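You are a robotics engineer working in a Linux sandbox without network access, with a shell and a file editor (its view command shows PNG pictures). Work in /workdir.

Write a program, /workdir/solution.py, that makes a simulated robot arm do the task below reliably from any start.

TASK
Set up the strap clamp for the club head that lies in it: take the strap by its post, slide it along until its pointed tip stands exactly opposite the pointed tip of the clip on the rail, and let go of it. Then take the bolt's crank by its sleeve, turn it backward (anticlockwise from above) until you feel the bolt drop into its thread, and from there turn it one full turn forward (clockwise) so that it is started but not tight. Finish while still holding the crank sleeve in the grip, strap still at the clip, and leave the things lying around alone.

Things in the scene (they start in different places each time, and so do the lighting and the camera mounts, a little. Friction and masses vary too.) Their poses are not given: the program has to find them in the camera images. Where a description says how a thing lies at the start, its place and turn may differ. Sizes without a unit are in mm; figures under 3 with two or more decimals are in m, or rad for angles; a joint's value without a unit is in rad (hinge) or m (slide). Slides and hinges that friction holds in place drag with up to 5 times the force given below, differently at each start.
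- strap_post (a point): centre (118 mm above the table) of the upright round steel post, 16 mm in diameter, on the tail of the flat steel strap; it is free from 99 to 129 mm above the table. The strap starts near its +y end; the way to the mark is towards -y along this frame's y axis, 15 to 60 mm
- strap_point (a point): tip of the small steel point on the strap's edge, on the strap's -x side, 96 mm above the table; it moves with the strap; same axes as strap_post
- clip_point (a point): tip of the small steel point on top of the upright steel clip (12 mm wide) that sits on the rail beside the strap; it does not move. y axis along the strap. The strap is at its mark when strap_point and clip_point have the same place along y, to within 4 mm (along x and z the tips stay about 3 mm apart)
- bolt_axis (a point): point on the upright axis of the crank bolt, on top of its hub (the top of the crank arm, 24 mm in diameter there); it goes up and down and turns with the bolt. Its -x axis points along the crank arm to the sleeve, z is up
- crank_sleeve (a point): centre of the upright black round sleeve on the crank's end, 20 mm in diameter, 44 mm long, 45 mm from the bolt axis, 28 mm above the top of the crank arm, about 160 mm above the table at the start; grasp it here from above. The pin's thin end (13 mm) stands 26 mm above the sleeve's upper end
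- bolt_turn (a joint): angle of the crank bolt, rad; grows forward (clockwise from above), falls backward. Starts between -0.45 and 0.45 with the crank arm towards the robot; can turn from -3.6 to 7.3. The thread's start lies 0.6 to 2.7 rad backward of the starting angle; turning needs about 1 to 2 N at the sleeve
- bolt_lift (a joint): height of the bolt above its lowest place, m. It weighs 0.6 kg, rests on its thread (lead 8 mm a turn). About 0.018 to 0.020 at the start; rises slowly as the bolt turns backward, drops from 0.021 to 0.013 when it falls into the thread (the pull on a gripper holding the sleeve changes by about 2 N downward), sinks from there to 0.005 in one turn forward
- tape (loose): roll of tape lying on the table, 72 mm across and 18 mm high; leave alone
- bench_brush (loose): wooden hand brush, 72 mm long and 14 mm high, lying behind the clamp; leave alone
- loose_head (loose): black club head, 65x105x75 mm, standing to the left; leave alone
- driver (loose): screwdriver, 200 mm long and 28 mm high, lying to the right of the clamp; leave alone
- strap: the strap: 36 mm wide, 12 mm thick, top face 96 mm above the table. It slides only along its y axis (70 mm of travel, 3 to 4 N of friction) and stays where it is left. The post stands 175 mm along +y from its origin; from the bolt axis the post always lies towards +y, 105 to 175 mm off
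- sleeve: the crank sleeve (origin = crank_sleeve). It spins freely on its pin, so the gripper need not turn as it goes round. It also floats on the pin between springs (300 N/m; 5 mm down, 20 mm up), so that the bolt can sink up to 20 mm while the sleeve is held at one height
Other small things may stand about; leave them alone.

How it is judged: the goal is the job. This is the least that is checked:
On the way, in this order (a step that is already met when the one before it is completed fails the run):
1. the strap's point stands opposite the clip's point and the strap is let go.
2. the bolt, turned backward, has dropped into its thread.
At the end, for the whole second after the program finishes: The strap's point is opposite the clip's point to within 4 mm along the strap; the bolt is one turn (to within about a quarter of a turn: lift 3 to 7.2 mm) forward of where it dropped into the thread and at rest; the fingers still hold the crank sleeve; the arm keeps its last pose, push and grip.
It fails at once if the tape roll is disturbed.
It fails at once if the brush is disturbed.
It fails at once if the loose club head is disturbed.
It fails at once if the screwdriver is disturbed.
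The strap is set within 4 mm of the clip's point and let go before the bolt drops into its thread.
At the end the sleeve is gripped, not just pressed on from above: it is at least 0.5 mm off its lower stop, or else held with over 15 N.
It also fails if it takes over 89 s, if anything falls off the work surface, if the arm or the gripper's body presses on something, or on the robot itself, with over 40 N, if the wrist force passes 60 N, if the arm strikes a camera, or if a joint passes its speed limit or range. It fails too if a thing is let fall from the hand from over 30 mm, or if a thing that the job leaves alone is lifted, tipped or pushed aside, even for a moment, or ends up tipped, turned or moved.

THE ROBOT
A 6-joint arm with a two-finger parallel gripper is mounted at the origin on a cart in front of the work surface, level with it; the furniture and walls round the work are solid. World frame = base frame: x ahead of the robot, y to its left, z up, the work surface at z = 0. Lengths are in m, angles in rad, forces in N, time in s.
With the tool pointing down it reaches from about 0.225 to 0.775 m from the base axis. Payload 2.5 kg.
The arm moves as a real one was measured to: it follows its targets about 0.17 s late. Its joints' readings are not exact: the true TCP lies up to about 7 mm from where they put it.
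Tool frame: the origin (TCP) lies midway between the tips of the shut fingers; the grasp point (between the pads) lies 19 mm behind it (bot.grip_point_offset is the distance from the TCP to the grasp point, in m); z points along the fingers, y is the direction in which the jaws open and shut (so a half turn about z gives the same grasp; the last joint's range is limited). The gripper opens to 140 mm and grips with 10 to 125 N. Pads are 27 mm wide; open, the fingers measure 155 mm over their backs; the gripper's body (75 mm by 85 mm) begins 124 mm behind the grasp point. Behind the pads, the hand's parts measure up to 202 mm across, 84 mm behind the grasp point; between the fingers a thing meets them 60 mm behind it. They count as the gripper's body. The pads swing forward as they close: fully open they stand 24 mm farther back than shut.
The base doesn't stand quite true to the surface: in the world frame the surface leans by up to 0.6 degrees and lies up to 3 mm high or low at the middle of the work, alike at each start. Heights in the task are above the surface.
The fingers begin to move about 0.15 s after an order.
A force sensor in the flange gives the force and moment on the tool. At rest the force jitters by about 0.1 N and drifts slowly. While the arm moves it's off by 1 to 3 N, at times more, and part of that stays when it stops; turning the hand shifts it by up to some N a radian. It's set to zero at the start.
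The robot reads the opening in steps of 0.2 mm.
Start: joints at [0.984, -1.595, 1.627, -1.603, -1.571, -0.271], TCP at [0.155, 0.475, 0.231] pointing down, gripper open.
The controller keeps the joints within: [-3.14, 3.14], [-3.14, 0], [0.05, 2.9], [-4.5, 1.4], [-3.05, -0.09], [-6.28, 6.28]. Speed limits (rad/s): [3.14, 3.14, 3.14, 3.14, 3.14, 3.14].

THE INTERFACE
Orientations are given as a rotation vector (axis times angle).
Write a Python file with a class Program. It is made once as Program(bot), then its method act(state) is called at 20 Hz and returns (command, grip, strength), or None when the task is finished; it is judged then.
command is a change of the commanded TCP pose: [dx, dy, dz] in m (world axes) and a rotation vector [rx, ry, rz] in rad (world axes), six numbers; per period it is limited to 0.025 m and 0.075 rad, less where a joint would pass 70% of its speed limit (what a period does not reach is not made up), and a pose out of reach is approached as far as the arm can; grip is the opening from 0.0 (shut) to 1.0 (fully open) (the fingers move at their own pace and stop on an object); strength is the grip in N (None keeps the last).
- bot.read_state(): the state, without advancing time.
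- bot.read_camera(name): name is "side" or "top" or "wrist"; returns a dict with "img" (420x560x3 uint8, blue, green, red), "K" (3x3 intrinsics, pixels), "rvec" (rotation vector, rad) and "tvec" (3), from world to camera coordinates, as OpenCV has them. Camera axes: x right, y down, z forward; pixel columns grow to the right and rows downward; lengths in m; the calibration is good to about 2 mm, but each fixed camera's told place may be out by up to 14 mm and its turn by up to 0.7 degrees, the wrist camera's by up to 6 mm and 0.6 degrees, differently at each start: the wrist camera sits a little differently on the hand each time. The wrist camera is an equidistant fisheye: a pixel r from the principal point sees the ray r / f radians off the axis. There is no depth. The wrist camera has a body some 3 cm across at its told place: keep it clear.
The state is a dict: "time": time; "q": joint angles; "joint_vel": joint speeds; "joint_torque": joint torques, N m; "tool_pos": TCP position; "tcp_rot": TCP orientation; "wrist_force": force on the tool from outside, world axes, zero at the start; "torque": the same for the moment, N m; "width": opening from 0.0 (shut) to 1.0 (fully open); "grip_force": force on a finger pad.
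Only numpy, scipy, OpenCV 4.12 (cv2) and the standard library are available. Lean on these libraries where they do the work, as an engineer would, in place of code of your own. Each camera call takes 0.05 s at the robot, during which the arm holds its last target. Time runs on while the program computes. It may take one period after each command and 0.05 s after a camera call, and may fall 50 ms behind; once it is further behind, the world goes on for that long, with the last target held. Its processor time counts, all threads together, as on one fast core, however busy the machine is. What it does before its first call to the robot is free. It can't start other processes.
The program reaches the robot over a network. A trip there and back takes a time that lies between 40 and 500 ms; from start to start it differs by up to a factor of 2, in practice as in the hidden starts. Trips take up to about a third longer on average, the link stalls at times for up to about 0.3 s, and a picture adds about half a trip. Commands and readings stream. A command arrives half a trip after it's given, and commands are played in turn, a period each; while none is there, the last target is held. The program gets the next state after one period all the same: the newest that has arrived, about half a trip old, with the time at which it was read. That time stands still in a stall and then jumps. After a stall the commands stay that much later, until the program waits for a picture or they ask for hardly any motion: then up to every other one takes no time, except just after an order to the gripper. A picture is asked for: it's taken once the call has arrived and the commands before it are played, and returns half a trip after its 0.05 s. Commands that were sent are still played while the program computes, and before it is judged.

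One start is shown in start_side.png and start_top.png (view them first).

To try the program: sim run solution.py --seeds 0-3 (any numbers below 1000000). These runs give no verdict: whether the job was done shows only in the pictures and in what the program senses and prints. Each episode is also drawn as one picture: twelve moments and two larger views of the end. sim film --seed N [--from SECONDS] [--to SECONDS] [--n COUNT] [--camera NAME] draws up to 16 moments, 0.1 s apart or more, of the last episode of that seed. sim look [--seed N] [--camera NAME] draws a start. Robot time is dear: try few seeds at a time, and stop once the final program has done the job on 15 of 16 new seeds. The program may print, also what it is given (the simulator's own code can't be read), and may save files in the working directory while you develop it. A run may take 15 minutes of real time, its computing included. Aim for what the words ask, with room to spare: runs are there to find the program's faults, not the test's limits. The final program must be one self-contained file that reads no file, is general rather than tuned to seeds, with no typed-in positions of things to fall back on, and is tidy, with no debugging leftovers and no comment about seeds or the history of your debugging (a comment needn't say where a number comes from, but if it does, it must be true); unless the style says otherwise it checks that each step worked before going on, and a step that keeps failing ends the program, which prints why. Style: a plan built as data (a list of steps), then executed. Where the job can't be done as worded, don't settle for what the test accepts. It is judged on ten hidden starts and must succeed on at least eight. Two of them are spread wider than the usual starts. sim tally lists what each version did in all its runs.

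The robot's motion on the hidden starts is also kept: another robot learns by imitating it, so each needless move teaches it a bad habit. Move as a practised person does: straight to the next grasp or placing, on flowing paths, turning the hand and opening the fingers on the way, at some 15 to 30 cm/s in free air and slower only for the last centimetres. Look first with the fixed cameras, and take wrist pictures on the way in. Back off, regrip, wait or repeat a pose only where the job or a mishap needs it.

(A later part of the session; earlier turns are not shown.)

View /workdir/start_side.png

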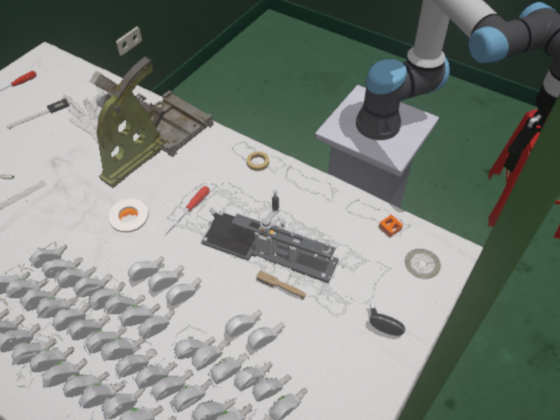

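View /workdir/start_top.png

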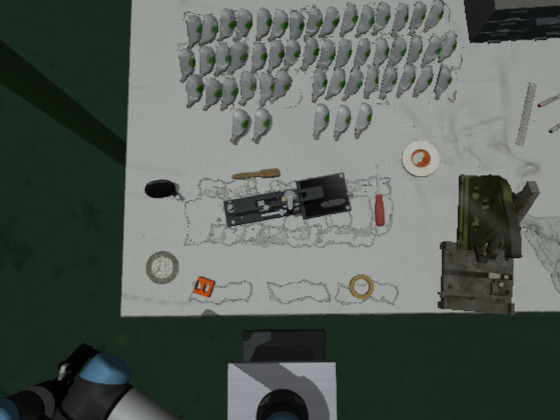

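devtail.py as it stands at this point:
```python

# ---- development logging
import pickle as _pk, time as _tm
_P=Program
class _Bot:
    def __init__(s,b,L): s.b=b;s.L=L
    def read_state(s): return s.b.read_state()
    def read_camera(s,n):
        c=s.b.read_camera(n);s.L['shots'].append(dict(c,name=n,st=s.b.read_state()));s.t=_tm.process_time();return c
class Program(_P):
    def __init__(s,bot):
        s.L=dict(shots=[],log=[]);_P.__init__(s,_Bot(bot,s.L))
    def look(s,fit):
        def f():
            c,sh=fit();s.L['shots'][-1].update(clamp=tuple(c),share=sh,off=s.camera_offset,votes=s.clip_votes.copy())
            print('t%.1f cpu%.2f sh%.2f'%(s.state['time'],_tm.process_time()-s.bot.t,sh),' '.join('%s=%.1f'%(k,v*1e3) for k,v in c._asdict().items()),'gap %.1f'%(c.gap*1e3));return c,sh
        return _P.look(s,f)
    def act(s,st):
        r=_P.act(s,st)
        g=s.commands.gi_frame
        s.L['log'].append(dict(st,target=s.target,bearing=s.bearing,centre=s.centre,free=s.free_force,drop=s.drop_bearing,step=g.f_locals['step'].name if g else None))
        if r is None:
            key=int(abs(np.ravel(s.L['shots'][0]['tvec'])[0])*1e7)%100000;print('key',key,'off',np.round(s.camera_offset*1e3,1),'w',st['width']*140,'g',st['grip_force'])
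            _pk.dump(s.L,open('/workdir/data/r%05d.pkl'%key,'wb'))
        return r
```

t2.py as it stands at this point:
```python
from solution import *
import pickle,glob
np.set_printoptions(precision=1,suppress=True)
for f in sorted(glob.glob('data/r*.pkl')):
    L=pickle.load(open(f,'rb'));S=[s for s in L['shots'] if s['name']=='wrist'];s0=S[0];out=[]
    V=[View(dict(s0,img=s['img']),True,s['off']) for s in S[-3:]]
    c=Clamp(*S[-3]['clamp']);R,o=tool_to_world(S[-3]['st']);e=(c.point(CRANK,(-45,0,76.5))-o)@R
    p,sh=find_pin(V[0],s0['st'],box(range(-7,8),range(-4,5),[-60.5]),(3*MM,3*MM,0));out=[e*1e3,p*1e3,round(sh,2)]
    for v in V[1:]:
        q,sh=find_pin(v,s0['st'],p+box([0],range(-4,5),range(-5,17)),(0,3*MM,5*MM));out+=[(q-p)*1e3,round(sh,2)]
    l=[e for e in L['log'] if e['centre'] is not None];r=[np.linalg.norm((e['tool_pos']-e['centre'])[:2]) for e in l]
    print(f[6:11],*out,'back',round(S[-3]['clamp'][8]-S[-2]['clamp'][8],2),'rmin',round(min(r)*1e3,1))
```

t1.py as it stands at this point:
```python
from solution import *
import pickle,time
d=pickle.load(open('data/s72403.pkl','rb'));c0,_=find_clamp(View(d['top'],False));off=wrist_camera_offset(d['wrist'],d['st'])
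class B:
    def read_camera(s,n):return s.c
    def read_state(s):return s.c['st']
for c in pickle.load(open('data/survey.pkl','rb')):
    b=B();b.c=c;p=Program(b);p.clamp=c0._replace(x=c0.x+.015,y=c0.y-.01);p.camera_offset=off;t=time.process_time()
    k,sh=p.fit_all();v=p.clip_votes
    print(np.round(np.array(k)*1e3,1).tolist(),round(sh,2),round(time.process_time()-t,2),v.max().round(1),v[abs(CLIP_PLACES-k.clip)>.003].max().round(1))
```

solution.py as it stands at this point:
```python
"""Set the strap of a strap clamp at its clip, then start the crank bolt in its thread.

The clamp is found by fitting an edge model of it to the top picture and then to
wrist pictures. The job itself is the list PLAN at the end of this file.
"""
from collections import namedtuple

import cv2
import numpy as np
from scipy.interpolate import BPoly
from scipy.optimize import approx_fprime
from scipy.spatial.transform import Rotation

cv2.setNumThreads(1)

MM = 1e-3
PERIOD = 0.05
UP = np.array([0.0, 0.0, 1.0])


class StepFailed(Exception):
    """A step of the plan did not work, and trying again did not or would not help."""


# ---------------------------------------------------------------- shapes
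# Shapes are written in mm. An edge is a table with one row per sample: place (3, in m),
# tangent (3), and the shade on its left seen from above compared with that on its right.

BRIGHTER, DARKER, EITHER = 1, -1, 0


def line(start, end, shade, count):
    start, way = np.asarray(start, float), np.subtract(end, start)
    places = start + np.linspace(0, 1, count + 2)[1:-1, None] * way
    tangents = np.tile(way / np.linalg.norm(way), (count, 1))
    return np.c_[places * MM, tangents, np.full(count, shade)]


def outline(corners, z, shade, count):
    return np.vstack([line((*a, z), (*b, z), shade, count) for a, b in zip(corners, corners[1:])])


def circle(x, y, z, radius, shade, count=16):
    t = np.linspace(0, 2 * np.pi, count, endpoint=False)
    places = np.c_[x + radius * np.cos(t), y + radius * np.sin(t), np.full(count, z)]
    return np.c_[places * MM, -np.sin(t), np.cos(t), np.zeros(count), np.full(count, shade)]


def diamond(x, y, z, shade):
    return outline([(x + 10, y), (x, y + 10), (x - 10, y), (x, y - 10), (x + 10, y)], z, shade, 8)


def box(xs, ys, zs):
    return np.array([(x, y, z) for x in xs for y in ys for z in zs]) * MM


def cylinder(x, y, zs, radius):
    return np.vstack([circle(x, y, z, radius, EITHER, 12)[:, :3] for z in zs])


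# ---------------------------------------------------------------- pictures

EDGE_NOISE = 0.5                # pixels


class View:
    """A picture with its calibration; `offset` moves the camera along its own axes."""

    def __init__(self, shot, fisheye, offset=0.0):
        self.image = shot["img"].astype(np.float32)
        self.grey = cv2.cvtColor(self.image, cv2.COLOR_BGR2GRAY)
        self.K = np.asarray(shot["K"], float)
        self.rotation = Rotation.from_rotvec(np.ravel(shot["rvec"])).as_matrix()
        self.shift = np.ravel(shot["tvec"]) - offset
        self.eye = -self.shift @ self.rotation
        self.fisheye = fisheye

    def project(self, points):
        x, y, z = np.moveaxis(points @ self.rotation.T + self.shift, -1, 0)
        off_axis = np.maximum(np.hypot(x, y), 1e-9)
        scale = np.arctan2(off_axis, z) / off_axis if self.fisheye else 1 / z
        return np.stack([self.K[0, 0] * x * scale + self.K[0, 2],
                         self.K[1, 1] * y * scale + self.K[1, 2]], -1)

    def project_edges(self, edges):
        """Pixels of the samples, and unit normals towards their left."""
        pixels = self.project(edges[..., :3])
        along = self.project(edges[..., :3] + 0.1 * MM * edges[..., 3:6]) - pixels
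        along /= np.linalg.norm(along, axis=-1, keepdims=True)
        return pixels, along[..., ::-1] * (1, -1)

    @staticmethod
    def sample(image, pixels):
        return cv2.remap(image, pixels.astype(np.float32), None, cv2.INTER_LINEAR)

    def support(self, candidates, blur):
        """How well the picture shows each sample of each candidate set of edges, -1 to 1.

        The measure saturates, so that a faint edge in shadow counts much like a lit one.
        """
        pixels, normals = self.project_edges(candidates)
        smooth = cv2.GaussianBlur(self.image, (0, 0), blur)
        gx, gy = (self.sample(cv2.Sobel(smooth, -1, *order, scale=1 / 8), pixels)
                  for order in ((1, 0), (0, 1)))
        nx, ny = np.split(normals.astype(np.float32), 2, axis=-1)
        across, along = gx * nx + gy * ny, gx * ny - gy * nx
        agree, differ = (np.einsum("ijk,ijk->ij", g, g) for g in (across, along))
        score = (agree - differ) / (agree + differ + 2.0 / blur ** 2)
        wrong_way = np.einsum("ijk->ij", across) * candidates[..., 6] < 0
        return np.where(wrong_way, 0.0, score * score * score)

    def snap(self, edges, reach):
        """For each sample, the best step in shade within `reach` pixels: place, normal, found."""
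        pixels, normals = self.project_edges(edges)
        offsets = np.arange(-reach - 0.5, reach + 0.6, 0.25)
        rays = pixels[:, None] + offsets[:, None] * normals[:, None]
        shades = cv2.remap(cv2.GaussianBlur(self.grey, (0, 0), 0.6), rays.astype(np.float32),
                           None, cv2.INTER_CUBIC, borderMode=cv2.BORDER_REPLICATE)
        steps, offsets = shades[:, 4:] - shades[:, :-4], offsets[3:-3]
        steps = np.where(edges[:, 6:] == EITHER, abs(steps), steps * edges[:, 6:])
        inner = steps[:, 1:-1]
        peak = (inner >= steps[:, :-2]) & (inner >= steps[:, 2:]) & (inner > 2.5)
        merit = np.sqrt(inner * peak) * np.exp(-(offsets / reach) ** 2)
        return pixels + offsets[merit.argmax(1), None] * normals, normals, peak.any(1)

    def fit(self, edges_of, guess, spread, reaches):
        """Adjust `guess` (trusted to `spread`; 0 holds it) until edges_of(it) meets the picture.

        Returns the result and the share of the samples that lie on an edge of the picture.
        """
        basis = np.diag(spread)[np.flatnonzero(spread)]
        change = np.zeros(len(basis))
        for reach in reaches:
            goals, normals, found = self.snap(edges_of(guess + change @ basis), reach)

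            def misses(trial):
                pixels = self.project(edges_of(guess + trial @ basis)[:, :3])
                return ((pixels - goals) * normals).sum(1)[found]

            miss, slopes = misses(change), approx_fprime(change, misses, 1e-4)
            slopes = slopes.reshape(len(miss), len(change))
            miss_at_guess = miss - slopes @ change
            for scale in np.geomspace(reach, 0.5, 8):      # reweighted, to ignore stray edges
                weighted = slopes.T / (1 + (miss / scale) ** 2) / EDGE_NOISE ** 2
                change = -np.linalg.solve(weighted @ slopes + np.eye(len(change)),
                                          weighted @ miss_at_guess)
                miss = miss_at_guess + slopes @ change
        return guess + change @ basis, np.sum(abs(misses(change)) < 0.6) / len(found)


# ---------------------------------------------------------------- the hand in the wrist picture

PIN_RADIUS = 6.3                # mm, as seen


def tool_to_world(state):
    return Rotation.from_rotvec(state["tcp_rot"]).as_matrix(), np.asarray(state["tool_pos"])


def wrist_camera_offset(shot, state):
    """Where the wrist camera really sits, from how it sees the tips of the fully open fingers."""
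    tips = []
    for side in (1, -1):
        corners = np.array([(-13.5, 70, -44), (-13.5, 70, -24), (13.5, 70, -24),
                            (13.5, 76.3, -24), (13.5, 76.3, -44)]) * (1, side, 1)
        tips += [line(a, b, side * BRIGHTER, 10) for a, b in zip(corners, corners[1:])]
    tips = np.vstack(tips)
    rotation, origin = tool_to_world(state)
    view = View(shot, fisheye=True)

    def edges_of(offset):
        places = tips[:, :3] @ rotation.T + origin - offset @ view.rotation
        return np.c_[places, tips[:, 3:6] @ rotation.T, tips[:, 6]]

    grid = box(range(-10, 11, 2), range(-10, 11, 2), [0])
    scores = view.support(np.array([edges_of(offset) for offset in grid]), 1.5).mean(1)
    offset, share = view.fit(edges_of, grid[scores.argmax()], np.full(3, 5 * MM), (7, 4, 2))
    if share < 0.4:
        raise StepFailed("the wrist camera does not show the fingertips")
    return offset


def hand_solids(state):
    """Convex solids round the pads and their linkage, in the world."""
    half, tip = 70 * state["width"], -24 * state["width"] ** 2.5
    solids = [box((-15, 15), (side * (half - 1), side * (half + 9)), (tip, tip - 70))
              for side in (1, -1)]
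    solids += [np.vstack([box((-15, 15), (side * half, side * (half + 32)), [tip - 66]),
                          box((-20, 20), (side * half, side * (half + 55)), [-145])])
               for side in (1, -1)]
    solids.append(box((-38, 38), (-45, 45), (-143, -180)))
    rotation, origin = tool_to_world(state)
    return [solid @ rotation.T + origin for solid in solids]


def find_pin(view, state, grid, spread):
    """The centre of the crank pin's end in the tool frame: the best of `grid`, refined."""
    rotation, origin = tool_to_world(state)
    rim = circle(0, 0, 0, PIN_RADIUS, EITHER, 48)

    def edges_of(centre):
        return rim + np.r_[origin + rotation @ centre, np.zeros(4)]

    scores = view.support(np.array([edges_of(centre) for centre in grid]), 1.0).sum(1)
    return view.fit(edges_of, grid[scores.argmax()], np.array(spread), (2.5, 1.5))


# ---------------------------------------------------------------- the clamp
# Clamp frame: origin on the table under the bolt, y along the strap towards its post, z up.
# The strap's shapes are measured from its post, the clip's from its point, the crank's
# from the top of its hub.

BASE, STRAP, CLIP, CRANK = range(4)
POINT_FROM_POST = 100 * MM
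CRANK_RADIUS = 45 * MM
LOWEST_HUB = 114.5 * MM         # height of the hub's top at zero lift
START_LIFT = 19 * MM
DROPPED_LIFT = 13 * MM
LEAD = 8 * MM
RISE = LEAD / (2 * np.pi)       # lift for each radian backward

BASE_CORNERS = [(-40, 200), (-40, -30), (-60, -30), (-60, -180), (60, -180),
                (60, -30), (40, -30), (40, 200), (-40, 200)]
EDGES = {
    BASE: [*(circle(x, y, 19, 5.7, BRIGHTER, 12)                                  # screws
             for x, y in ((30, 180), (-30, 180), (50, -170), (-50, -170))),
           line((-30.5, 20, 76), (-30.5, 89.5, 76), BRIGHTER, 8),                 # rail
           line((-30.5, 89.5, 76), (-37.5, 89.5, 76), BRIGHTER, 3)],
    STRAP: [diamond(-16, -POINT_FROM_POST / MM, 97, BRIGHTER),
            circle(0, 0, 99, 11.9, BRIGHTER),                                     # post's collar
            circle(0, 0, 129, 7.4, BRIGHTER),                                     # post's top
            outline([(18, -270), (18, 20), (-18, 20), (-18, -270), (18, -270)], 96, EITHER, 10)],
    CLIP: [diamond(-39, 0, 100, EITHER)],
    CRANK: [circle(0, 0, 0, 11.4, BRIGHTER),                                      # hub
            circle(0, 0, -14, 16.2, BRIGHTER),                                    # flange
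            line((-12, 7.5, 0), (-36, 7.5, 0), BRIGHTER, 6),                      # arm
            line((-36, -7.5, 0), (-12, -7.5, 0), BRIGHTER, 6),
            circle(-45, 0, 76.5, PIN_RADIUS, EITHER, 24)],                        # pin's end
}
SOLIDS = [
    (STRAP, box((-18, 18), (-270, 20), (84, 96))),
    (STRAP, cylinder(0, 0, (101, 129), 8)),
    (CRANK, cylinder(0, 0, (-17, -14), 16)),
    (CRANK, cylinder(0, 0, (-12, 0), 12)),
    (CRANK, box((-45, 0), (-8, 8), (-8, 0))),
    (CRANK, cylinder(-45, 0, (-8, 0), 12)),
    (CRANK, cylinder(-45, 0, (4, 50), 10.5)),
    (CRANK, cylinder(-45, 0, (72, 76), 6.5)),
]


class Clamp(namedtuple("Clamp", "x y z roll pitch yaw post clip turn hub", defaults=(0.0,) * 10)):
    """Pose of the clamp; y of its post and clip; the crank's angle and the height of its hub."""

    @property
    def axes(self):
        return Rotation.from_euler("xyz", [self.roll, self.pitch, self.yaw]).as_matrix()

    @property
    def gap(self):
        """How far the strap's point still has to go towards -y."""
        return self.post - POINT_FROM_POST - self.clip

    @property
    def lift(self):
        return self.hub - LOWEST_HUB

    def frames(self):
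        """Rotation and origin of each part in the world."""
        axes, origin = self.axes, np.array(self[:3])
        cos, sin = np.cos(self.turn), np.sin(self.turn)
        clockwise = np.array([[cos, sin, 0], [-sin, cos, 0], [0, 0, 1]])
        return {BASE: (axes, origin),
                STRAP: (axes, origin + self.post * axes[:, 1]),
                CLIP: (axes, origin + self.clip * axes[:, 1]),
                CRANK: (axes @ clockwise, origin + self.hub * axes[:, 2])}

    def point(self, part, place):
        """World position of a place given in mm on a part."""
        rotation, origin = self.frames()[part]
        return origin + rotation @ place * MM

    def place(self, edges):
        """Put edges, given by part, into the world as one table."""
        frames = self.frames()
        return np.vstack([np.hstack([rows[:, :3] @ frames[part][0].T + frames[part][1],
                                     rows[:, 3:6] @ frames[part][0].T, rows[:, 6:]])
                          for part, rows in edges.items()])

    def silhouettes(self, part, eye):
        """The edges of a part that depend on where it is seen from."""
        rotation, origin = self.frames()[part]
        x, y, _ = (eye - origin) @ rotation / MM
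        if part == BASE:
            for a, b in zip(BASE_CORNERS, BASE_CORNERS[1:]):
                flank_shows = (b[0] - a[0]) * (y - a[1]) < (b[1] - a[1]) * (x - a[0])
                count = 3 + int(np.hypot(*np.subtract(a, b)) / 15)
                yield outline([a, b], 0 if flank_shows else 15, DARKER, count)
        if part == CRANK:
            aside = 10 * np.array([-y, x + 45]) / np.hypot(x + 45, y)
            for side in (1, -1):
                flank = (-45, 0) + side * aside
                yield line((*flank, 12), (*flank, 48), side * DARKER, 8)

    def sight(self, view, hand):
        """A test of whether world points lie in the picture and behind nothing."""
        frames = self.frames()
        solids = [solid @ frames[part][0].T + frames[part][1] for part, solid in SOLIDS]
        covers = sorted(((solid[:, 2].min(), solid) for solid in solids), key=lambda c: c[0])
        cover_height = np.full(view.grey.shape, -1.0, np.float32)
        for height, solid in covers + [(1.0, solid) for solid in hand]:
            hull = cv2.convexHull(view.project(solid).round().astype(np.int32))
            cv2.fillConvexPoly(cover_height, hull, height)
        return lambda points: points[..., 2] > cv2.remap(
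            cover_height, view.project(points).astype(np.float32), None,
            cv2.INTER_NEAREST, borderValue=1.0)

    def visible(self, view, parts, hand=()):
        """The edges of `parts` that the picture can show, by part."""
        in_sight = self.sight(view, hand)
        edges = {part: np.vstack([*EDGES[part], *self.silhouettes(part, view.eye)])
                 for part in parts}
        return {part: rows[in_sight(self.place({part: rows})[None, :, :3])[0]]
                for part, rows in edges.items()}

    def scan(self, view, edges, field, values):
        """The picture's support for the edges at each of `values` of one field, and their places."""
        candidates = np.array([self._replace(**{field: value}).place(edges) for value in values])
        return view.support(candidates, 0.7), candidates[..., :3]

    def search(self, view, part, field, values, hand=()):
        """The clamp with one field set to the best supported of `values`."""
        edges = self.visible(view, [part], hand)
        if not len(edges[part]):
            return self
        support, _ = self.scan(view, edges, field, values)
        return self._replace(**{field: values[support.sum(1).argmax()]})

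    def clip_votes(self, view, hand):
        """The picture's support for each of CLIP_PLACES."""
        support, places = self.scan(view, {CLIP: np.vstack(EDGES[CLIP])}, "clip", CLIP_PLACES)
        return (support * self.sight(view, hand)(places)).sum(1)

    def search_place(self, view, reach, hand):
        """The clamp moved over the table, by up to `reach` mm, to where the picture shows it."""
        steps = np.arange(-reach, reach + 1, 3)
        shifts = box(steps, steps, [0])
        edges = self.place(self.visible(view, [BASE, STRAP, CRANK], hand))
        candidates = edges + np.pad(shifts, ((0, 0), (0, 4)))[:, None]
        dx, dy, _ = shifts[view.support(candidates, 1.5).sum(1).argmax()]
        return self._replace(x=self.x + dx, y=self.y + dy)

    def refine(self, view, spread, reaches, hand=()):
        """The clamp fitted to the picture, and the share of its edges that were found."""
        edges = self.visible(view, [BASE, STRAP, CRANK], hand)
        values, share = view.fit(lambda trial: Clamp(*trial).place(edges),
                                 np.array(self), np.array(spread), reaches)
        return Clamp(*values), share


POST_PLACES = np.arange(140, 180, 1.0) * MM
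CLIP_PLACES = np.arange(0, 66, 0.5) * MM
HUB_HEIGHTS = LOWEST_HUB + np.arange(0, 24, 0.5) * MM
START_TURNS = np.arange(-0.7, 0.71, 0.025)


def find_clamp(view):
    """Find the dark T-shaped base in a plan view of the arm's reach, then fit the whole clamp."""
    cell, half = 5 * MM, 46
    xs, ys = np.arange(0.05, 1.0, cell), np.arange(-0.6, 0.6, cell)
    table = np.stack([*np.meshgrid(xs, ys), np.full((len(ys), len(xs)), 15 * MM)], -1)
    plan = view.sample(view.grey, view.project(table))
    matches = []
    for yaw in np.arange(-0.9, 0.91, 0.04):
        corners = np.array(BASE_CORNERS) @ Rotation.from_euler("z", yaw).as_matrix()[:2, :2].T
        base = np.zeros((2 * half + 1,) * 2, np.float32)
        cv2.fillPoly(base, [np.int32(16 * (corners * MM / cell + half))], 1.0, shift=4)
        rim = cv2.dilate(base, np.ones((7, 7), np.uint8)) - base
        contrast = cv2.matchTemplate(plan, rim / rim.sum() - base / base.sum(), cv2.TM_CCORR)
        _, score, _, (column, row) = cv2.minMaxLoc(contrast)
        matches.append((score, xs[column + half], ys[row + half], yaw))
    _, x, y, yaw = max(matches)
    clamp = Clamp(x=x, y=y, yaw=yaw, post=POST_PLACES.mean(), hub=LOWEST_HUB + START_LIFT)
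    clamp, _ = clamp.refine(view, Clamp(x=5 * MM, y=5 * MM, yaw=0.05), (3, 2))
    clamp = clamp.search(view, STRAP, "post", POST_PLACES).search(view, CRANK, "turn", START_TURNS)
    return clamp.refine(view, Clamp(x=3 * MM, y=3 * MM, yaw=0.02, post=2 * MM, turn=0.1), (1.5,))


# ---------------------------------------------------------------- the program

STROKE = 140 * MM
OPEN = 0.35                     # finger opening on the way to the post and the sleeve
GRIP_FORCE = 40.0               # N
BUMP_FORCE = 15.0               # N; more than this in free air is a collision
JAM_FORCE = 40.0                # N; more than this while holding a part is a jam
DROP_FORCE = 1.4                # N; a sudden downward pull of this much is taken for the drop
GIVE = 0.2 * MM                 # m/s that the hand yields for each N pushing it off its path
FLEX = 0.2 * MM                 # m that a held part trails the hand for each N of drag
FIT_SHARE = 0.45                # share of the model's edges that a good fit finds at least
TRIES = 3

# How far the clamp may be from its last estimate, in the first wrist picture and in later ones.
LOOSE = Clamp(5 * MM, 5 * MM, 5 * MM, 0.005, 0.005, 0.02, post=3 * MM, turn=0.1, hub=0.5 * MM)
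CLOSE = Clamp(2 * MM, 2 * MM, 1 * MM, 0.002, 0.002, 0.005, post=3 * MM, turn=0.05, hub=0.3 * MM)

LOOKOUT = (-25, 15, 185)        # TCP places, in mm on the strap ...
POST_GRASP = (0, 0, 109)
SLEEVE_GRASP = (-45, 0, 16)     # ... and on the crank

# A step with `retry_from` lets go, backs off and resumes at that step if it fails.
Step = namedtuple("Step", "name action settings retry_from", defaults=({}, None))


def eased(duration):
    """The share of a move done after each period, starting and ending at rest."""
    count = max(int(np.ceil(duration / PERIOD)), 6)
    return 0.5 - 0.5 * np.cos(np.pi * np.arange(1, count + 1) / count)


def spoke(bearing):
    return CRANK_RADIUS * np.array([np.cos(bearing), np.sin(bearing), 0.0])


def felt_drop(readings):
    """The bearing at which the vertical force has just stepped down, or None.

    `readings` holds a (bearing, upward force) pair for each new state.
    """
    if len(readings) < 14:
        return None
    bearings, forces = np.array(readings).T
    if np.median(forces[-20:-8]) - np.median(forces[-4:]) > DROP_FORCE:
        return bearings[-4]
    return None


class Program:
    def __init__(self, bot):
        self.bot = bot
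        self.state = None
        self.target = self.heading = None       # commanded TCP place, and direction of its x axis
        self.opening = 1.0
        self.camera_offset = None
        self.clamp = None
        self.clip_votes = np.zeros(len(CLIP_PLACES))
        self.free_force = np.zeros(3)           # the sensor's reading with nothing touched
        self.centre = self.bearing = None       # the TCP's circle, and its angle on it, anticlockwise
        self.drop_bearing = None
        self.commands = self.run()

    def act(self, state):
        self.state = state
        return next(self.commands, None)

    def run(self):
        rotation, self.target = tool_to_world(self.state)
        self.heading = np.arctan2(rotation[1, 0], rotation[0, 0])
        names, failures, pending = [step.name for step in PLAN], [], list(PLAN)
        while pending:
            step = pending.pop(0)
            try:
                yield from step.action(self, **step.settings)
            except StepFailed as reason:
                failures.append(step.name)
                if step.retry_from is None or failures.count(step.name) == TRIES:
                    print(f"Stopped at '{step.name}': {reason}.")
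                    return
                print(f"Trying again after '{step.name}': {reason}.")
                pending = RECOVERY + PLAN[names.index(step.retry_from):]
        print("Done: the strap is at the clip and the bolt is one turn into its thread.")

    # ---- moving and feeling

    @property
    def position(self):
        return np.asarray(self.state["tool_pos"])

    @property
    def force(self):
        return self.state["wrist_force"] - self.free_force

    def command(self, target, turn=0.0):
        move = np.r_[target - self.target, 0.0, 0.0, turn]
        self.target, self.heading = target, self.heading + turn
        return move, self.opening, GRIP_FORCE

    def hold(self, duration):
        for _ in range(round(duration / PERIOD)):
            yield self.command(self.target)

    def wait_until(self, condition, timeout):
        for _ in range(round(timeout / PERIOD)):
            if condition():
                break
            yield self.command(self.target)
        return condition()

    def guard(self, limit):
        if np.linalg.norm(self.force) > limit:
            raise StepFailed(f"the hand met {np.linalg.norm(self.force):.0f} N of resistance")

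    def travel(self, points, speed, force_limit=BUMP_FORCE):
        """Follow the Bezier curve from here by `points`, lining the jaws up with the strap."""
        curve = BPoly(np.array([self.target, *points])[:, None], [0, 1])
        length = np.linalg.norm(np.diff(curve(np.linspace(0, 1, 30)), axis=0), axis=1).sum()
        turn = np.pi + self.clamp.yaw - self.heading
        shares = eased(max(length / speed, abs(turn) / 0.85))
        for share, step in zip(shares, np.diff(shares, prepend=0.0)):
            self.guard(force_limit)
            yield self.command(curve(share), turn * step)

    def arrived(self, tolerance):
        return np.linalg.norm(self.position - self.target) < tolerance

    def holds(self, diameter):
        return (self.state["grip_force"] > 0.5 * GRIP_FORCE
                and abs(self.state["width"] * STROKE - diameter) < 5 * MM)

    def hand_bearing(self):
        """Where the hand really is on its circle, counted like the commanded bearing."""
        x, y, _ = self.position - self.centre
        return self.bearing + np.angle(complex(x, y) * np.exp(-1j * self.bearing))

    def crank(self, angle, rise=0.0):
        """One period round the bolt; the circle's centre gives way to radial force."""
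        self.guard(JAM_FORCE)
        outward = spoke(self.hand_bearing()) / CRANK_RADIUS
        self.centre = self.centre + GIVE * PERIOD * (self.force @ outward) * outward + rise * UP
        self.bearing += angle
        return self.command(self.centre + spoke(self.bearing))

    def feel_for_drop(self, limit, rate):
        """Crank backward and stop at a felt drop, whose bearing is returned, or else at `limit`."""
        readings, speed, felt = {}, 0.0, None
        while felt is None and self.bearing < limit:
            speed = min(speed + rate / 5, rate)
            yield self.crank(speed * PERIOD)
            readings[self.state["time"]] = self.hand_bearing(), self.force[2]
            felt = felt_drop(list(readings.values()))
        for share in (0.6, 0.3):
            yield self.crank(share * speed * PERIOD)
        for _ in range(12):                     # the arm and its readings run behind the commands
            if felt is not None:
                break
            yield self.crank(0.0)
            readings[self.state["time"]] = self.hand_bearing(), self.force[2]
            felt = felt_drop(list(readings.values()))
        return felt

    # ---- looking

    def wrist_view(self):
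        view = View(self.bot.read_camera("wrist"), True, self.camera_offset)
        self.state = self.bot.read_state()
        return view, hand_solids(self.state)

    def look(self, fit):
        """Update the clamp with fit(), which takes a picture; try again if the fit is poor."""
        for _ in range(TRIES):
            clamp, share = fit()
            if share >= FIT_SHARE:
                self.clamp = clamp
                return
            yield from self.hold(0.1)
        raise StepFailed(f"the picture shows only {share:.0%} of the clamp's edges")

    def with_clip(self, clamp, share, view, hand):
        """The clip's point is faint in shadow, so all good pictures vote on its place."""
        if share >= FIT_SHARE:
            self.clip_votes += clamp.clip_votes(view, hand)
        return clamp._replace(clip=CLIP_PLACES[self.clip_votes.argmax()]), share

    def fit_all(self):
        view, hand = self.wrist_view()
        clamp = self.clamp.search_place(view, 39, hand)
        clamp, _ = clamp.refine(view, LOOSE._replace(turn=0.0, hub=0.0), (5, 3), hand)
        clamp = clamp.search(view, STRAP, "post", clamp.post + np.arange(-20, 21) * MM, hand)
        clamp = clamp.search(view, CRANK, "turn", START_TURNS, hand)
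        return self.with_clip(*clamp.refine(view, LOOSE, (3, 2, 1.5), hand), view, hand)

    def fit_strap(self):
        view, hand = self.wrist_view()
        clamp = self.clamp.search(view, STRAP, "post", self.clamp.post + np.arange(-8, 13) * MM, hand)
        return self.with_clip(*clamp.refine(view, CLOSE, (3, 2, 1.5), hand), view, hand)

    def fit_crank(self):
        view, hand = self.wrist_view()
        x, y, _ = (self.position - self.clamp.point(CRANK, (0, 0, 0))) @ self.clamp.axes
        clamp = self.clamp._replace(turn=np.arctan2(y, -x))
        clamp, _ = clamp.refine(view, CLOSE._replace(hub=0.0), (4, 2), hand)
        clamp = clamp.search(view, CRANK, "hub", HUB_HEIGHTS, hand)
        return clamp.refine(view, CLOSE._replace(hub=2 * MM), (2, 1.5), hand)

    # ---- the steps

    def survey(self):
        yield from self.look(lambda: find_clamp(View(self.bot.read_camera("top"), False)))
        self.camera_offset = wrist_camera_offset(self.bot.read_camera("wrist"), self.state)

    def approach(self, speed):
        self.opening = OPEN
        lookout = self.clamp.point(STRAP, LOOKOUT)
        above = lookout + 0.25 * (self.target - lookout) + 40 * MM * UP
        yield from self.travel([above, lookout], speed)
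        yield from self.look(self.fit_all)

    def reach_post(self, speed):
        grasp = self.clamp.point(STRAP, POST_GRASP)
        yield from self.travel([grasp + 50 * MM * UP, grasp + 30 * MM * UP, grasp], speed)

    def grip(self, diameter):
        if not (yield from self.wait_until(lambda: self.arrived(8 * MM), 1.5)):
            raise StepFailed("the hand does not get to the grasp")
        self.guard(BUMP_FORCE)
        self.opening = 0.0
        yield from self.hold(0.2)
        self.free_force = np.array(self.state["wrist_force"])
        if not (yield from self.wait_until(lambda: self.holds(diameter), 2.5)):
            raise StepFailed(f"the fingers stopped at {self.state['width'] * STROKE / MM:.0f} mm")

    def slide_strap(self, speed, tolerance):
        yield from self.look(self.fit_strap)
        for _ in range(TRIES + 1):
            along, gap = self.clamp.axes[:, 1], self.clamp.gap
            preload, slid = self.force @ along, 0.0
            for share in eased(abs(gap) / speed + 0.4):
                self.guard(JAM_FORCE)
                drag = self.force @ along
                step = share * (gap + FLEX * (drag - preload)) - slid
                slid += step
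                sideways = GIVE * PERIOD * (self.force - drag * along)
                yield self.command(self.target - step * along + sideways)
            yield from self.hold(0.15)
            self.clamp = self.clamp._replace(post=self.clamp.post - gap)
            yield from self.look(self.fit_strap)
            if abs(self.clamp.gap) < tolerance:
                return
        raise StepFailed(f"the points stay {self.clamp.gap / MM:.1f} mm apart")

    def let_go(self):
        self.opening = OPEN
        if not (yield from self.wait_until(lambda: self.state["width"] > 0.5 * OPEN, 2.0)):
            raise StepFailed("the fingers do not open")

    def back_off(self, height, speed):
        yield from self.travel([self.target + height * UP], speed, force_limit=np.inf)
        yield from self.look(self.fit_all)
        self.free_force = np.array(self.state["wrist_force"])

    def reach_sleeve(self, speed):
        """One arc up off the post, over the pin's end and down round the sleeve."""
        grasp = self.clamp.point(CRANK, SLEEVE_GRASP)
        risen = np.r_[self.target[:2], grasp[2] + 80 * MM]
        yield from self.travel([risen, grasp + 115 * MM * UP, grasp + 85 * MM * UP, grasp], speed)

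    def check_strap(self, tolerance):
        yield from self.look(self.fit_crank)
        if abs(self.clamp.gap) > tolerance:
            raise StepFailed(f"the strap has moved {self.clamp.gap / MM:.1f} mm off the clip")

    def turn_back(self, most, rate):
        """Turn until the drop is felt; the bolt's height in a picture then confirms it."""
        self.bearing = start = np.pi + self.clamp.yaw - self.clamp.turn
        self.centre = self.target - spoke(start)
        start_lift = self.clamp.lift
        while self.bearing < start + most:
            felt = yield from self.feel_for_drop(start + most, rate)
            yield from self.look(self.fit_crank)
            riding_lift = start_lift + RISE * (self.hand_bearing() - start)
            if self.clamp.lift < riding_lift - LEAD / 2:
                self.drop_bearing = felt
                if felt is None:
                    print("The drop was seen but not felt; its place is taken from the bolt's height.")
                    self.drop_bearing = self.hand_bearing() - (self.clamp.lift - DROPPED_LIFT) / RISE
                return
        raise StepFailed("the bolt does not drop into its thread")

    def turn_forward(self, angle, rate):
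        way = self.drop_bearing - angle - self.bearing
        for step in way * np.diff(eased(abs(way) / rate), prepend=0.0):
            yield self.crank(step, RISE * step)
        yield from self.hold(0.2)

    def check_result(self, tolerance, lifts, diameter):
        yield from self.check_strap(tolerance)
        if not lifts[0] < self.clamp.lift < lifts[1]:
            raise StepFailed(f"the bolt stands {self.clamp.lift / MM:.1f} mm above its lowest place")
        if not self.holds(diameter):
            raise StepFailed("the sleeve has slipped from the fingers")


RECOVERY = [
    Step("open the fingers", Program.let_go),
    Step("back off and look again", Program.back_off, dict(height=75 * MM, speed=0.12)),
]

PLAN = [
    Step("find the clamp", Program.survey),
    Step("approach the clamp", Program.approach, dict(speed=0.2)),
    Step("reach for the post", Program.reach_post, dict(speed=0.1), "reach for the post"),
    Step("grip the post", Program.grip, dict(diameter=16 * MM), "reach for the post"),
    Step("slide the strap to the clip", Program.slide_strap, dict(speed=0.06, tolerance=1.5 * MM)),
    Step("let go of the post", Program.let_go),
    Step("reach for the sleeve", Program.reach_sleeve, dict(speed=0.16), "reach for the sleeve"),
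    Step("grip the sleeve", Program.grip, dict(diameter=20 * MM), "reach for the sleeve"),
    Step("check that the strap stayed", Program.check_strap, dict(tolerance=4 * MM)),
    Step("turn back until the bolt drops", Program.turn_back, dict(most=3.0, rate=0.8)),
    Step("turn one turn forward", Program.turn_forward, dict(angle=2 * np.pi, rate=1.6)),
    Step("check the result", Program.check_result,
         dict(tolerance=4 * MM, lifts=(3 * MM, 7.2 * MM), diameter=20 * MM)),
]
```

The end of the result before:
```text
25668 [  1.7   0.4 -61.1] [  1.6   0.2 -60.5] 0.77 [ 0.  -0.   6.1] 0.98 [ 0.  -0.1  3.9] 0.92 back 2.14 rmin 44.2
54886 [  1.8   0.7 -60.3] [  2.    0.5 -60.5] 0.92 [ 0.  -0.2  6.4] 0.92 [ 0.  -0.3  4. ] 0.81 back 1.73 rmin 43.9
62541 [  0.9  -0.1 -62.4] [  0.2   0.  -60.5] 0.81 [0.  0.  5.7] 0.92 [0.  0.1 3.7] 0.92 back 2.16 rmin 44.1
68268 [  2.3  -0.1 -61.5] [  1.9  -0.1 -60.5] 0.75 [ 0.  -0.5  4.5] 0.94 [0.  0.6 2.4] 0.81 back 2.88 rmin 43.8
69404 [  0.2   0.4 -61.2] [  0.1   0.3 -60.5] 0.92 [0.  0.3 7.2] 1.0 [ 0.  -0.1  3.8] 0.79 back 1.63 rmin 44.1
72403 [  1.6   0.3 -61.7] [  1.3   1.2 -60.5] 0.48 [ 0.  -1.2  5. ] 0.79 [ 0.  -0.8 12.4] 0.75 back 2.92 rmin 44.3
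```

```bash
cd /workdir; python3 - <<'E'
s=open('solution.py').read()
def rep(a,b):
    global s
    assert s.count(a)==1,a
    s=s.replace(a,b)
def between(a,b,new):
    global s
    i=s.index(a);j=s.index(b,i) if b else len(s);s=s[:i]+new+s[j:]
between("LOWEST_HUB =","LEAD =",'''HUB_HEIGHT = 133.5 * MM         # top of the hub at the start
HIGHEST_LIFT = 21 * MM          # the bolt's lift just before it drops
''')
rep("hub=LOWEST_HUB + START_LIFT)","hub=HUB_HEIGHT)")
rep("HUB_HEIGHTS = LOWEST_HUB + np.arange(0, 24, 0.5) * MM\n","")
rep("    @property\n    def lift(self):\n        return self.hub - LOWEST_HUB\n\n","")
rep("def refine(self, view, spread, reaches, hand=()):","def refine(self, view, spread, reaches, hand=(), parts=(BASE, STRAP, CRANK)):")
rep("        edges = self.visible(view, [BASE, STRAP, CRANK], hand)\n","        edges = self.visible(view, parts, hand)\n")
rep("FIT_SHARE = 0.45 ",'''PIN_FLEX = 0.11 * MM            # m that the pin shifts along the pads for each N
SMOOTHING = 0.06                # s; the arm runs a circle smaller by (rate * this) ** 2
CLIP_MARGIN = 3.0               # votes by which the clip's place must beat any other
FIT_SHARE = 0.45 ''')
rep("# ... and on the crank\n","# ... and on the crank\nPIN_IN_HAND = -60.5             # mm along the tool's z axis to the pin's end, at that grasp\n")
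between("def felt_drop","class Program",'''def strongest_drop(readings):
    """Size and bearing of the largest downward step in a list of (bearing, upward force)."""
    if len(readings) < 14:
        return 0.0, None
    bearings, forces = np.array(readings).T
    windows = sliding_window_view(np.pad(forces, (6, 0), "reflect"), 20)
    steps = np.median(windows[:, :12], axis=1) - np.median(windows[:, -4:], axis=1)
    return steps.max(), bearings[steps.argmax() + 9]


''')
rep("from scipy.interpolate","from numpy.lib.stride_tricks import sliding_window_view\nfrom scipy.interpolate")
rep("        self.drop_bearing = None\n","        self.start_bearing = self.drop_bearing = None\n        self.pin_at_grip = None                 # the pin's end in the tool frame\n")
rep("        return self.command(self.centre + spoke(self.bearing))","        widening = 1 + (SMOOTHING * angle / PERIOD) ** 2\n        return self.command(self.centre + widening * spoke(self.bearing))")
rep('''def crank(self, angle, rise=0.0):
        """One period round the bolt; the circle's centre gives way to radial force."""''','''def crank(self, angle):
        """One period along the thread's helix, whose centre gives way to radial force."""''')
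rep("        self.centre = self.centre + GIVE * PERIOD * (self.force @ outward) * outward + rise * UP\n","        give = GIVE * PERIOD * (self.force @ outward) * outward\n        self.centre = self.centre + give + RISE * angle * UP\n")
between("    def feel_for_drop","    # ---- looking",'''    def feel_for_drop(self, limit, rate):
        """Crank backward until a drop is felt or `limit` is reached; return the readings."""
        readings, speed = {}, 0.0
        while strongest_drop(list(readings.values()))[0] < DROP_FORCE:
            if self.bearing < limit:
                speed = min(speed + rate / 5, rate)
            elif speed < 0.001 * rate:
                break
            else:
                speed /= 2
            yield self.crank(speed * PERIOD)
            readings[self.state["time"]] = self.hand_bearing(), self.force[2]
        for share in (0.6, 0.3):
            yield self.crank(share * speed * PERIOD)
        return list(readings.values())

''')
between("    def look(self","    def with_clip",'''    def look(self, fit):
        """The result of fit(), which takes a picture; try again if the fit is poor."""
        for _ in range(TRIES):
            result, share = fit()
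            if share >= FIT_SHARE:
                return result
            yield from self.hold(0.1)
        raise StepFailed(f"the picture shows only {share:.0%} of the expected edges")

''')
between("    def fit_crank","    # ---- the steps",'''    def fit_from_crank(self):
        """With the sleeve in the hand: the clamp, and the pin's end in the tool frame."""
        view, hand = self.wrist_view()
        own_view = view.from_tool(self.camera_mount)
        if self.pin_at_grip is None:
            grid = box(range(-8, 9), range(-4, 5), [PIN_IN_HAND])
            pin = find_pin(own_view, grid, (3 * MM, 3 * MM, 0))
        else:
            flex = PIN_FLEX * self.force @ tool_to_world(self.state)[0][:, 0]
            grid = self.pin_at_grip + box([flex / MM], range(-4, 5), range(-5, 17))
            pin = find_pin(own_view, grid, (0, 3 * MM, 5 * MM))
        rotation, origin = tool_to_world(self.state)
        clamp = self.clamp.turned_to(origin)
        clamp, share = clamp.refine(view, CLOSE, (4, 2, 1.5), hand, parts=(BASE, STRAP))
        return (clamp.turned_to(origin + rotation @ pin), pin), share

''')
rep("    def place(self, edges):",'''    def turned_to(self, point):
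        """The clamp with its crank arm towards a point in the world."""
        x, y, _ = (point - np.array(self[:3])) @ self.axes
        return self._replace(turn=np.arctan2(y, -x))

    def place(self, edges):''')
between("def find_pin","\n\n# ---------------------------------------------------------------- the clamp",'''def find_pin(view, grid, spread):
    """The centre of the crank pin's end: the best of the places in `grid`, refined."""
    rim = circle(0, 0, 0, PIN_RADIUS, EITHER, 48)

    def edges_of(centre):
        return rim + np.r_[centre, np.zeros(4)]

    scores = view.support(np.array([edges_of(centre) for centre in grid]), 1.0).sum(1)
    return view.fit(edges_of, grid[scores.argmax()], np.array(spread), (2.5, 1.5))[0]
''')
rep("        own_view = view.from_tool(self.camera_mount)\n","        own_view = View({**self.camera_mount, \"img\": view.image}, True, self.camera_offset)\n")
between("def wrist_camera_offset","    tips = []",'''def mount_of(shot, state):
    """A wrist picture taken at rest, with its calibration carried over to the tool frame."""
    rotation, origin = tool_to_world(state)
    camera = Rotation.from_rotvec(np.ravel(shot["rvec"]))
    return {**shot, "rvec": (camera * Rotation.from_matrix(rotation)).as_rotvec(),
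            "tvec": camera.as_matrix() @ origin + np.ravel(shot["tvec"])}


def wrist_camera_offset(mount):
    """Where the wrist camera really sits, from how it sees the tips of the fully open fingers."""
''')
between("    rotation, origin = tool_to_world(state)\n    view = View(shot, fisheye=True)","    grid = box(range(-10",'''    view = View(mount, fisheye=True)

    def edges_of(offset):
        return tips - np.r_[offset @ view.rotation, np.zeros(4)]

''')
rep("self.camera_offset = None","self.camera_mount = self.camera_offset = None")
rep('''        self.camera_offset = wrist_camera_offset(self.bot.read_camera("wrist"), self.state)''','''        self.camera_mount = mount_of(self.bot.read_camera("wrist"), self.state)
        self.camera_offset = wrist_camera_offset(self.camera_mount)''')
rep('''yield from self.look(lambda: find_clamp(View(self.bot.read_camera("top"), False)))''','yield from self.look(self.fit_top)')
rep("    def fit_all(self):",'''    def fit_top(self):
        return find_clamp(View(self.bot.read_camera("top"), fisheye=False))

    def fit_all(self):''')
rep('''[above, lookout], speed)
        yield from self.look(self.fit_all)
''','''[above, lookout], speed, force_limit=2 * BUMP_FORCE)
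        yield from self.look(self.fit_all)
        self.free_force = np.array(self.state["wrist_force"])       # turning the hand shifts it
''')
between("    def check_strap","RECOVERY = ",'''    def check_strap(self, tolerance):
        """Check from the crank that the strap is at the clip; return where the pin's end is."""
        self.clamp, pin = yield from self.look(self.fit_from_crank)
        if abs(self.clamp.gap) > tolerance:
            raise StepFailed(f"the strap has moved {self.clamp.gap / MM:.1f} mm off the clip")
        return pin

    def size_up_crank(self, tolerance):
        self.pin_at_grip = yield from self.check_strap(tolerance)
        self.bearing = self.start_bearing = np.pi + self.clamp.yaw - self.clamp.turn
        self.centre = self.target - spoke(self.bearing)

    def turn_back(self, most, rate):
        """Turn until the drop is felt; the pin, sunk into the held sleeve, then confirms it."""
        limit, readings = self.start_bearing + most, []
        while self.bearing < limit:
            readings += yield from self.feel_for_drop(limit, rate)
            self.clamp, pin = yield from self.look(self.fit_from_crank)
            if pin[2] - self.pin_at_grip[2] > LEAD / 2:
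                _, self.drop_bearing = strongest_drop(readings)
                return
        raise StepFailed("the bolt does not drop into its thread")

    def turn_forward(self, angle, rate):
        way = self.drop_bearing - angle - self.bearing
        for step in way * np.diff(eased(abs(way) / rate), prepend=0.0):
            yield self.crank(step)
        yield from self.hold(0.2)

    def check_result(self, tolerance, lifts, diameter):
        if not self.holds(diameter):
            raise StepFailed("the sleeve has slipped from the fingers")
        pin = yield from self.check_strap(tolerance)
        sunk = pin[2] - self.pin_at_grip[2]
        lift = HIGHEST_LIFT + RISE * (self.hand_bearing() - self.drop_bearing) - sunk
        if not lifts[0] < lift < lifts[1]:
            raise StepFailed(f"the bolt stands {lift / MM:.1f} mm above its lowest place")
        print(f"Done: the points are {abs(self.clamp.gap) / MM:.1f} mm apart along the strap "
              f"and the bolt's lift is {lift / MM:.1f} mm.")


''')
s=s.replace("   yield from self.look(","   self.clamp = yield from self.look(")
rep('''            if abs(self.clamp.gap) < tolerance:
                return
        raise StepFailed(f"the points stay {self.clamp.gap / MM:.1f} mm apart")
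''','''            if abs(self.clamp.gap) < tolerance:
                break
        else:
            raise StepFailed(f"the points stay {self.clamp.gap / MM:.1f} mm apart")
        rivals = self.clip_votes[abs(CLIP_PLACES - self.clamp.clip) > 3 * MM]
        if self.clip_votes.max() - rivals.max() < CLIP_MARGIN:
            raise StepFailed("the clip's point cannot be made out")
''')
rep('Step("check that the strap stayed", Program.check_strap,','Step("size up the crank", Program.size_up_crank,')
open('solution.py','w').write(s)

d=open('devtail.py').read()
d=d.replace("c,sh=fit();s.L","r,sh=fit();c,pin=(r,None) if isinstance(r,Clamp) else r;s.L").replace("'gap %.1f'%(c.gap*1e3));return c,sh","'gap %.1f'%(c.gap*1e3),'' if pin is None else np.round(pin*1e3,1));return r,sh").replace("c._asdict().items())","c._asdict().items() if k not in ('roll','pitch','hub'))")
open('devtail.py','w').write(d)
E
sed -i "s/wrist_camera_offset(d\['wrist'\],d\['st'\])/wrist_camera_offset(mount_of(d['wrist'],d['st']))/" t0.py t1.py
cat > t2.py <<'E'
from solution import *
import pickle,glob
np.set_printoptions(precision=1,suppress=True)
class B:
    def read_camera(s,n):return s.c
    def read_state(s):return s.c['st']
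for f in sorted(glob.glob('data/r*.pkl')):
    L=pickle.load(open(f,'rb'));S=[s for s in L['shots'] if s['name']=='wrist'];b=B();p=Program(b)
    p.camera_mount=mount_of(S[0],S[0]['st']);p.camera_offset=wrist_camera_offset(p.camera_mount);p.clamp=Clamp(*S[-4]['clamp']);p.free_force=L['log'][-1]['free'];out=[]
    for s in S[-3:]:
        b.c=s;(p.clamp,pin),sh=p.fit_from_crank()
        if p.pin_at_grip is None:p.pin_at_grip=pin;out+=[round(p.clamp.turn-s['clamp'][8],3)]
        out+=[round((pin-p.pin_at_grip)[2]*1e3,1),round(p.clamp.gap*1e3,1),round(sh,2),'|']
    print(f,*out)
E
python3 t2.py && cat solution.py devtail.py > dev.py && sim run dev.py --seeds 0-2 && sim run dev.py --seeds 10-11
```

```text
data/r25668.pkl -0.005 0.0 0.2 0.92 | 5.5 0.1 0.88 | 4.8 0.4 0.85 |
data/r54886.pkl 0.002 0.0 0.5 0.79 | 5.6 0.4 0.8 | 4.7 0.7 0.85 |
data/r62541.pkl 0.008 0.0 0.6 0.83 | 5.2 0.5 0.84 | 4.6 0.6 0.85 |
data/r68268.pkl 0.005 0.0 0.3 0.89 | 4.0 0.4 0.84 | 3.3 0.5 0.82 |
data/r69404.pkl -0.008 0.0 0.3 0.83 | 5.8 0.3 0.83 | 4.7 0.3 0.87 |
data/r72403.pkl 0.023 0.0 1.2 0.89 | 4.3 1.4 0.83 | 12.9 1.3 0.77 |
seed 0: ran (19.07 s, 0.17 s of it while the program computed)
  peaks (forces smoothed over 0.04 s; joint_speed as a share of its limit): {'wrist_N': 6.27, 'joint_speed': 0.49}
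  printed:
    t0.0 cpu0.11 sh0.84 x=544.4 y=19.3 z=0.0 yaw=-299.4 post=162.9 clip=0.0 turn=39.9 gap 62.9 
    t3.3 cpu0.22 sh0.78 x=542.9 y=17.0 z=4.8 yaw=-282.9 post=162.1 clip=43.5 turn=44.6 gap 18.6 
    t5.2 cpu0.03 sh0.73 x=542.6 y=17.8 z=4.6 yaw=-283.4 post=161.5 clip=43.0 turn=39.4 gap 18.5 
    t6.3 cpu0.04 sh0.77 x=542.5 y=17.7 z=4.5 yaw=-283.1 post=143.1 clip=43.0 turn=44.6 gap 0.1 
    t9.3 cpu0.03 sh0.85 x=542.0 y=16.5 z=3.4 yaw=-282.3 post=143.1 clip=43.0 turn=49.6 gap 0.1 [  2.2   0.1 -60.5]
    t13.0 cpu0.04 sh0.84 x=541.2 y=16.2 z=2.4 yaw=-282.5 post=142.8 clip=43.0 turn=-2438.7 gap -0.2 [  2.5  -0.1 -53. ]
    t17.7 cpu0.04 sh0.85 x=541.0 y=16.1 z=2.2 yaw=-282.1 post=143.0 clip=43.0 turn=-2036.9 gap -0.0 [  1.8   0.7 -53.8]
    Done: the points are 0.0 mm apart along the strap and the bolt's lift is 6.3 mm.
    Done: the strap is at the clip and the bolt is one turn into its thread.
    key 36128 off [-0.7 -3.   2.4] w 17.955000000000002 g 42.9937437933404
seed 1: ran (18.85 s, 0.21 s of it while the program computed)
  peaks (forces smoothed over 0.04 s; joint_speed as a share of its limit): {'wrist_N': 4.96, 'joint_speed': 0.54}
  printed:
    t0.0 cpu0.11 sh0.81 x=446.1 y=107.4 z=0.0 yaw=267.5 post=172.1 clip=0.0 turn=-129.3 gap 72.1 
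    t3.3 cpu0.24 sh0.82 x=462.6 y=91.5 z=3.8 yaw=275.5 post=173.4 clip=17.5 turn=-81.6 gap 55.9 
    t5.2 cpu0.04 sh0.84 x=462.0 y=91.1 z=3.1 yaw=275.6 post=173.3 clip=17.0 turn=-76.9 gap 56.3 
    t7.0 cpu0.04 sh0.83 x=461.6 y=90.7 z=3.1 yaw=275.8 post=117.5 clip=16.5 turn=-85.2 gap 1.0 
    t9.9 cpu0.02 sh0.88 x=461.4 y=89.3 z=2.3 yaw=277.0 post=117.2 clip=16.5 turn=-58.1 gap 0.7 [  2.    0.7 -60.5]
    t12.8 cpu0.03 sh0.76 x=460.9 y=88.8 z=1.6 yaw=276.9 post=117.3 clip=16.5 turn=-2016.4 gap 0.8 [  2.3   0.4 -53. ]
    t17.5 cpu0.03 sh0.82 x=460.7 y=88.8 z=1.7 yaw=276.8 post=117.3 clip=16.5 turn=-1628.4 gap 0.8 [  1.7   0.3 -53.1]
    Done: the points are 0.8 mm apart along the strap and the bolt's lift is 5.6 mm.
    Done: the strap is at the clip and the bolt is one turn into its thread.
    key 17471 off [ 4.7 -2.1  2.3] w 17.955000000000002 g 43.08059452101588
seed 2: ran (18.59 s, 0.17 s of it while the program computed)
  peaks (forces smoothed over 0.04 s; joint_speed as a share of its limit): {'wrist_N': 4.7, 'joint_speed': 0.45}
  printed:
    t0.0 cpu0.11 sh0.83 x=632.4 y=7.6 z=0.0 yaw=-248.7 post=160.7 clip=0.0 turn=175.5 gap 60.7 
    t3.6 cpu0.24 sh0.84 x=625.0 y=5.0 z=2.5 yaw=-244.6 post=160.8 clip=34.5 turn=175.1 gap 26.3 
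    t5.4 cpu0.03 sh0.83 x=624.6 y=4.9 z=2.4 yaw=-245.2 post=160.9 clip=34.5 turn=168.6 gap 26.4 
    t6.7 cpu0.04 sh0.84 x=624.5 y=4.8 z=2.6 yaw=-245.4 post=134.6 clip=34.5 turn=169.9 gap 0.1 
    t9.6 cpu0.03 sh0.80 x=625.0 y=3.5 z=3.3 yaw=-245.0 post=135.1 clip=34.5 turn=197.6 gap 0.6 [  0.1   0.2 -60.5]
    t12.5 cpu0.02 sh0.87 x=624.9 y=3.3 z=2.9 yaw=-244.4 post=134.7 clip=34.5 turn=-1676.1 gap 0.2 [  0.4   0.5 -52.6]
    t17.2 cpu0.02 sh0.78 x=624.7 y=3.2 z=2.9 yaw=-244.9 post=135.0 clip=34.5 turn=-1266.3 gap 0.5 [ -0.3   0.2 -53. ]
    Done: the points are 0.5 mm apart along the strap and the bolt's lift is 5.5 mm.
    Done: the strap is at the clip and the bolt is one turn into its thread.
    key 31797 off [-0.3 -3.8  0.4] w 17.955000000000002 g 43.1688357009989
seed 0 drawn, picture: /workdir/pics/film_22_0.png
seed 1 drawn, picture: /workdir/pics/film_22_1.png
seed 2 drawn, picture: /workdir/pics/film_22_2.png
3 run
seed 10: ran (20.92 s, 0.09 s of it while the program computed)
  peaks (forces smoothed over 0.04 s; joint_speed as a share of its limit): {'wrist_N': 5.44, 'joint_speed': 0.45}
  printed:
    t0.0 cpu0.07 sh0.86 x=631.4 y=83.4 z=0.0 yaw=-215.0 post=171.8 clip=0.0 turn=184.9 gap 71.8 
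    t3.6 cpu0.18 sh0.83 x=637.9 y=77.6 z=4.5 yaw=-204.1 post=172.9 clip=43.5 turn=222.4 gap 29.4 
    t6.0 cpu0.05 sh0.81 x=637.5 y=77.8 z=4.0 yaw=-204.6 post=172.6 clip=43.5 turn=236.1 gap 29.1 
    t7.3 cpu0.04 sh0.85 x=637.4 y=77.9 z=4.1 yaw=-203.8 post=143.8 clip=43.5 turn=226.8 gap 0.3 
    t10.5 cpu0.04 sh0.85 x=637.3 y=77.0 z=3.5 yaw=-203.0 post=143.6 clip=43.5 turn=224.6 gap 0.1 [  1.8   0.1 -60.5]
    t14.7 cpu0.03 sh0.83 x=636.4 y=76.6 z=2.8 yaw=-203.3 post=143.6 clip=43.5 turn=-2607.5 gap 0.1 [  2.   -0.2 -53.3]
    t19.5 cpu0.03 sh0.82 x=636.3 y=76.4 z=2.6 yaw=-203.0 post=143.7 clip=43.5 turn=-2111.5 gap 0.2 [  1.5   0.6 -53.6]
    Done: the points are 0.2 mm apart along the strap and the bolt's lift is 6.2 mm.
    Done: the strap is at the clip and the bolt is one turn into its thread.
    key 79475 off [ 4.7 -2.  -1.9] w 17.955000000000002 g 43.03683648642618
seed 11: ran (18.98 s, 0.1 s of it while the program computed)
  peaks (forces smoothed over 0.04 s; joint_speed as a share of its limit): {'wrist_N': 6.36, 'joint_speed': 0.55}
  printed:
    t0.0 cpu0.08 sh0.85 x=445.9 y=-93.0 z=0.0 yaw=-280.7 post=165.7 clip=0.0 turn=51.0 gap 65.7 
    t3.3 cpu0.18 sh0.84 x=469.4 y=-91.8 z=1.8 yaw=-278.1 post=165.0 clip=33.0 turn=6.5 gap 32.0 
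    t5.5 cpu0.04 sh0.84 x=468.0 y=-91.9 z=1.8 yaw=-279.4 post=165.6 clip=33.0 turn=27.1 gap 32.6 
    t7.0 cpu0.04 sh0.82 x=467.8 y=-92.0 z=1.9 yaw=-279.7 post=133.1 clip=33.0 turn=7.7 gap 0.1 
    t10.1 cpu0.03 sh0.86 x=467.6 y=-93.3 z=2.9 yaw=-278.4 post=133.5 clip=33.0 turn=29.9 gap 0.5 [  0.6  -0.1 -60.5]
    t12.8 cpu0.03 sh0.85 x=467.4 y=-93.4 z=2.5 yaw=-279.2 post=133.2 clip=33.0 turn=-1763.9 gap 0.2 [  1.2   0.2 -52.6]
    t17.6 cpu0.02 sh0.84 x=466.9 y=-93.4 z=2.5 yaw=-279.0 post=133.2 clip=33.0 turn=-1378.6 gap 0.2 [  0.1  -0.2 -53.3]
    Done: the points are 0.2 mm apart along the strap and the bolt's lift is 5.8 mm.
    Done: the strap is at the clip and the bolt is one turn into its thread.
    key 20821 off [-1.7 -3.8 -1. ] w 17.955000000000002 g 43.2284858264029
seed 10 drawn, picture: /workdir/pics/film_24_10.png
seed 11 drawn, picture: /workdir/pics/film_24_11.png
2 run
```

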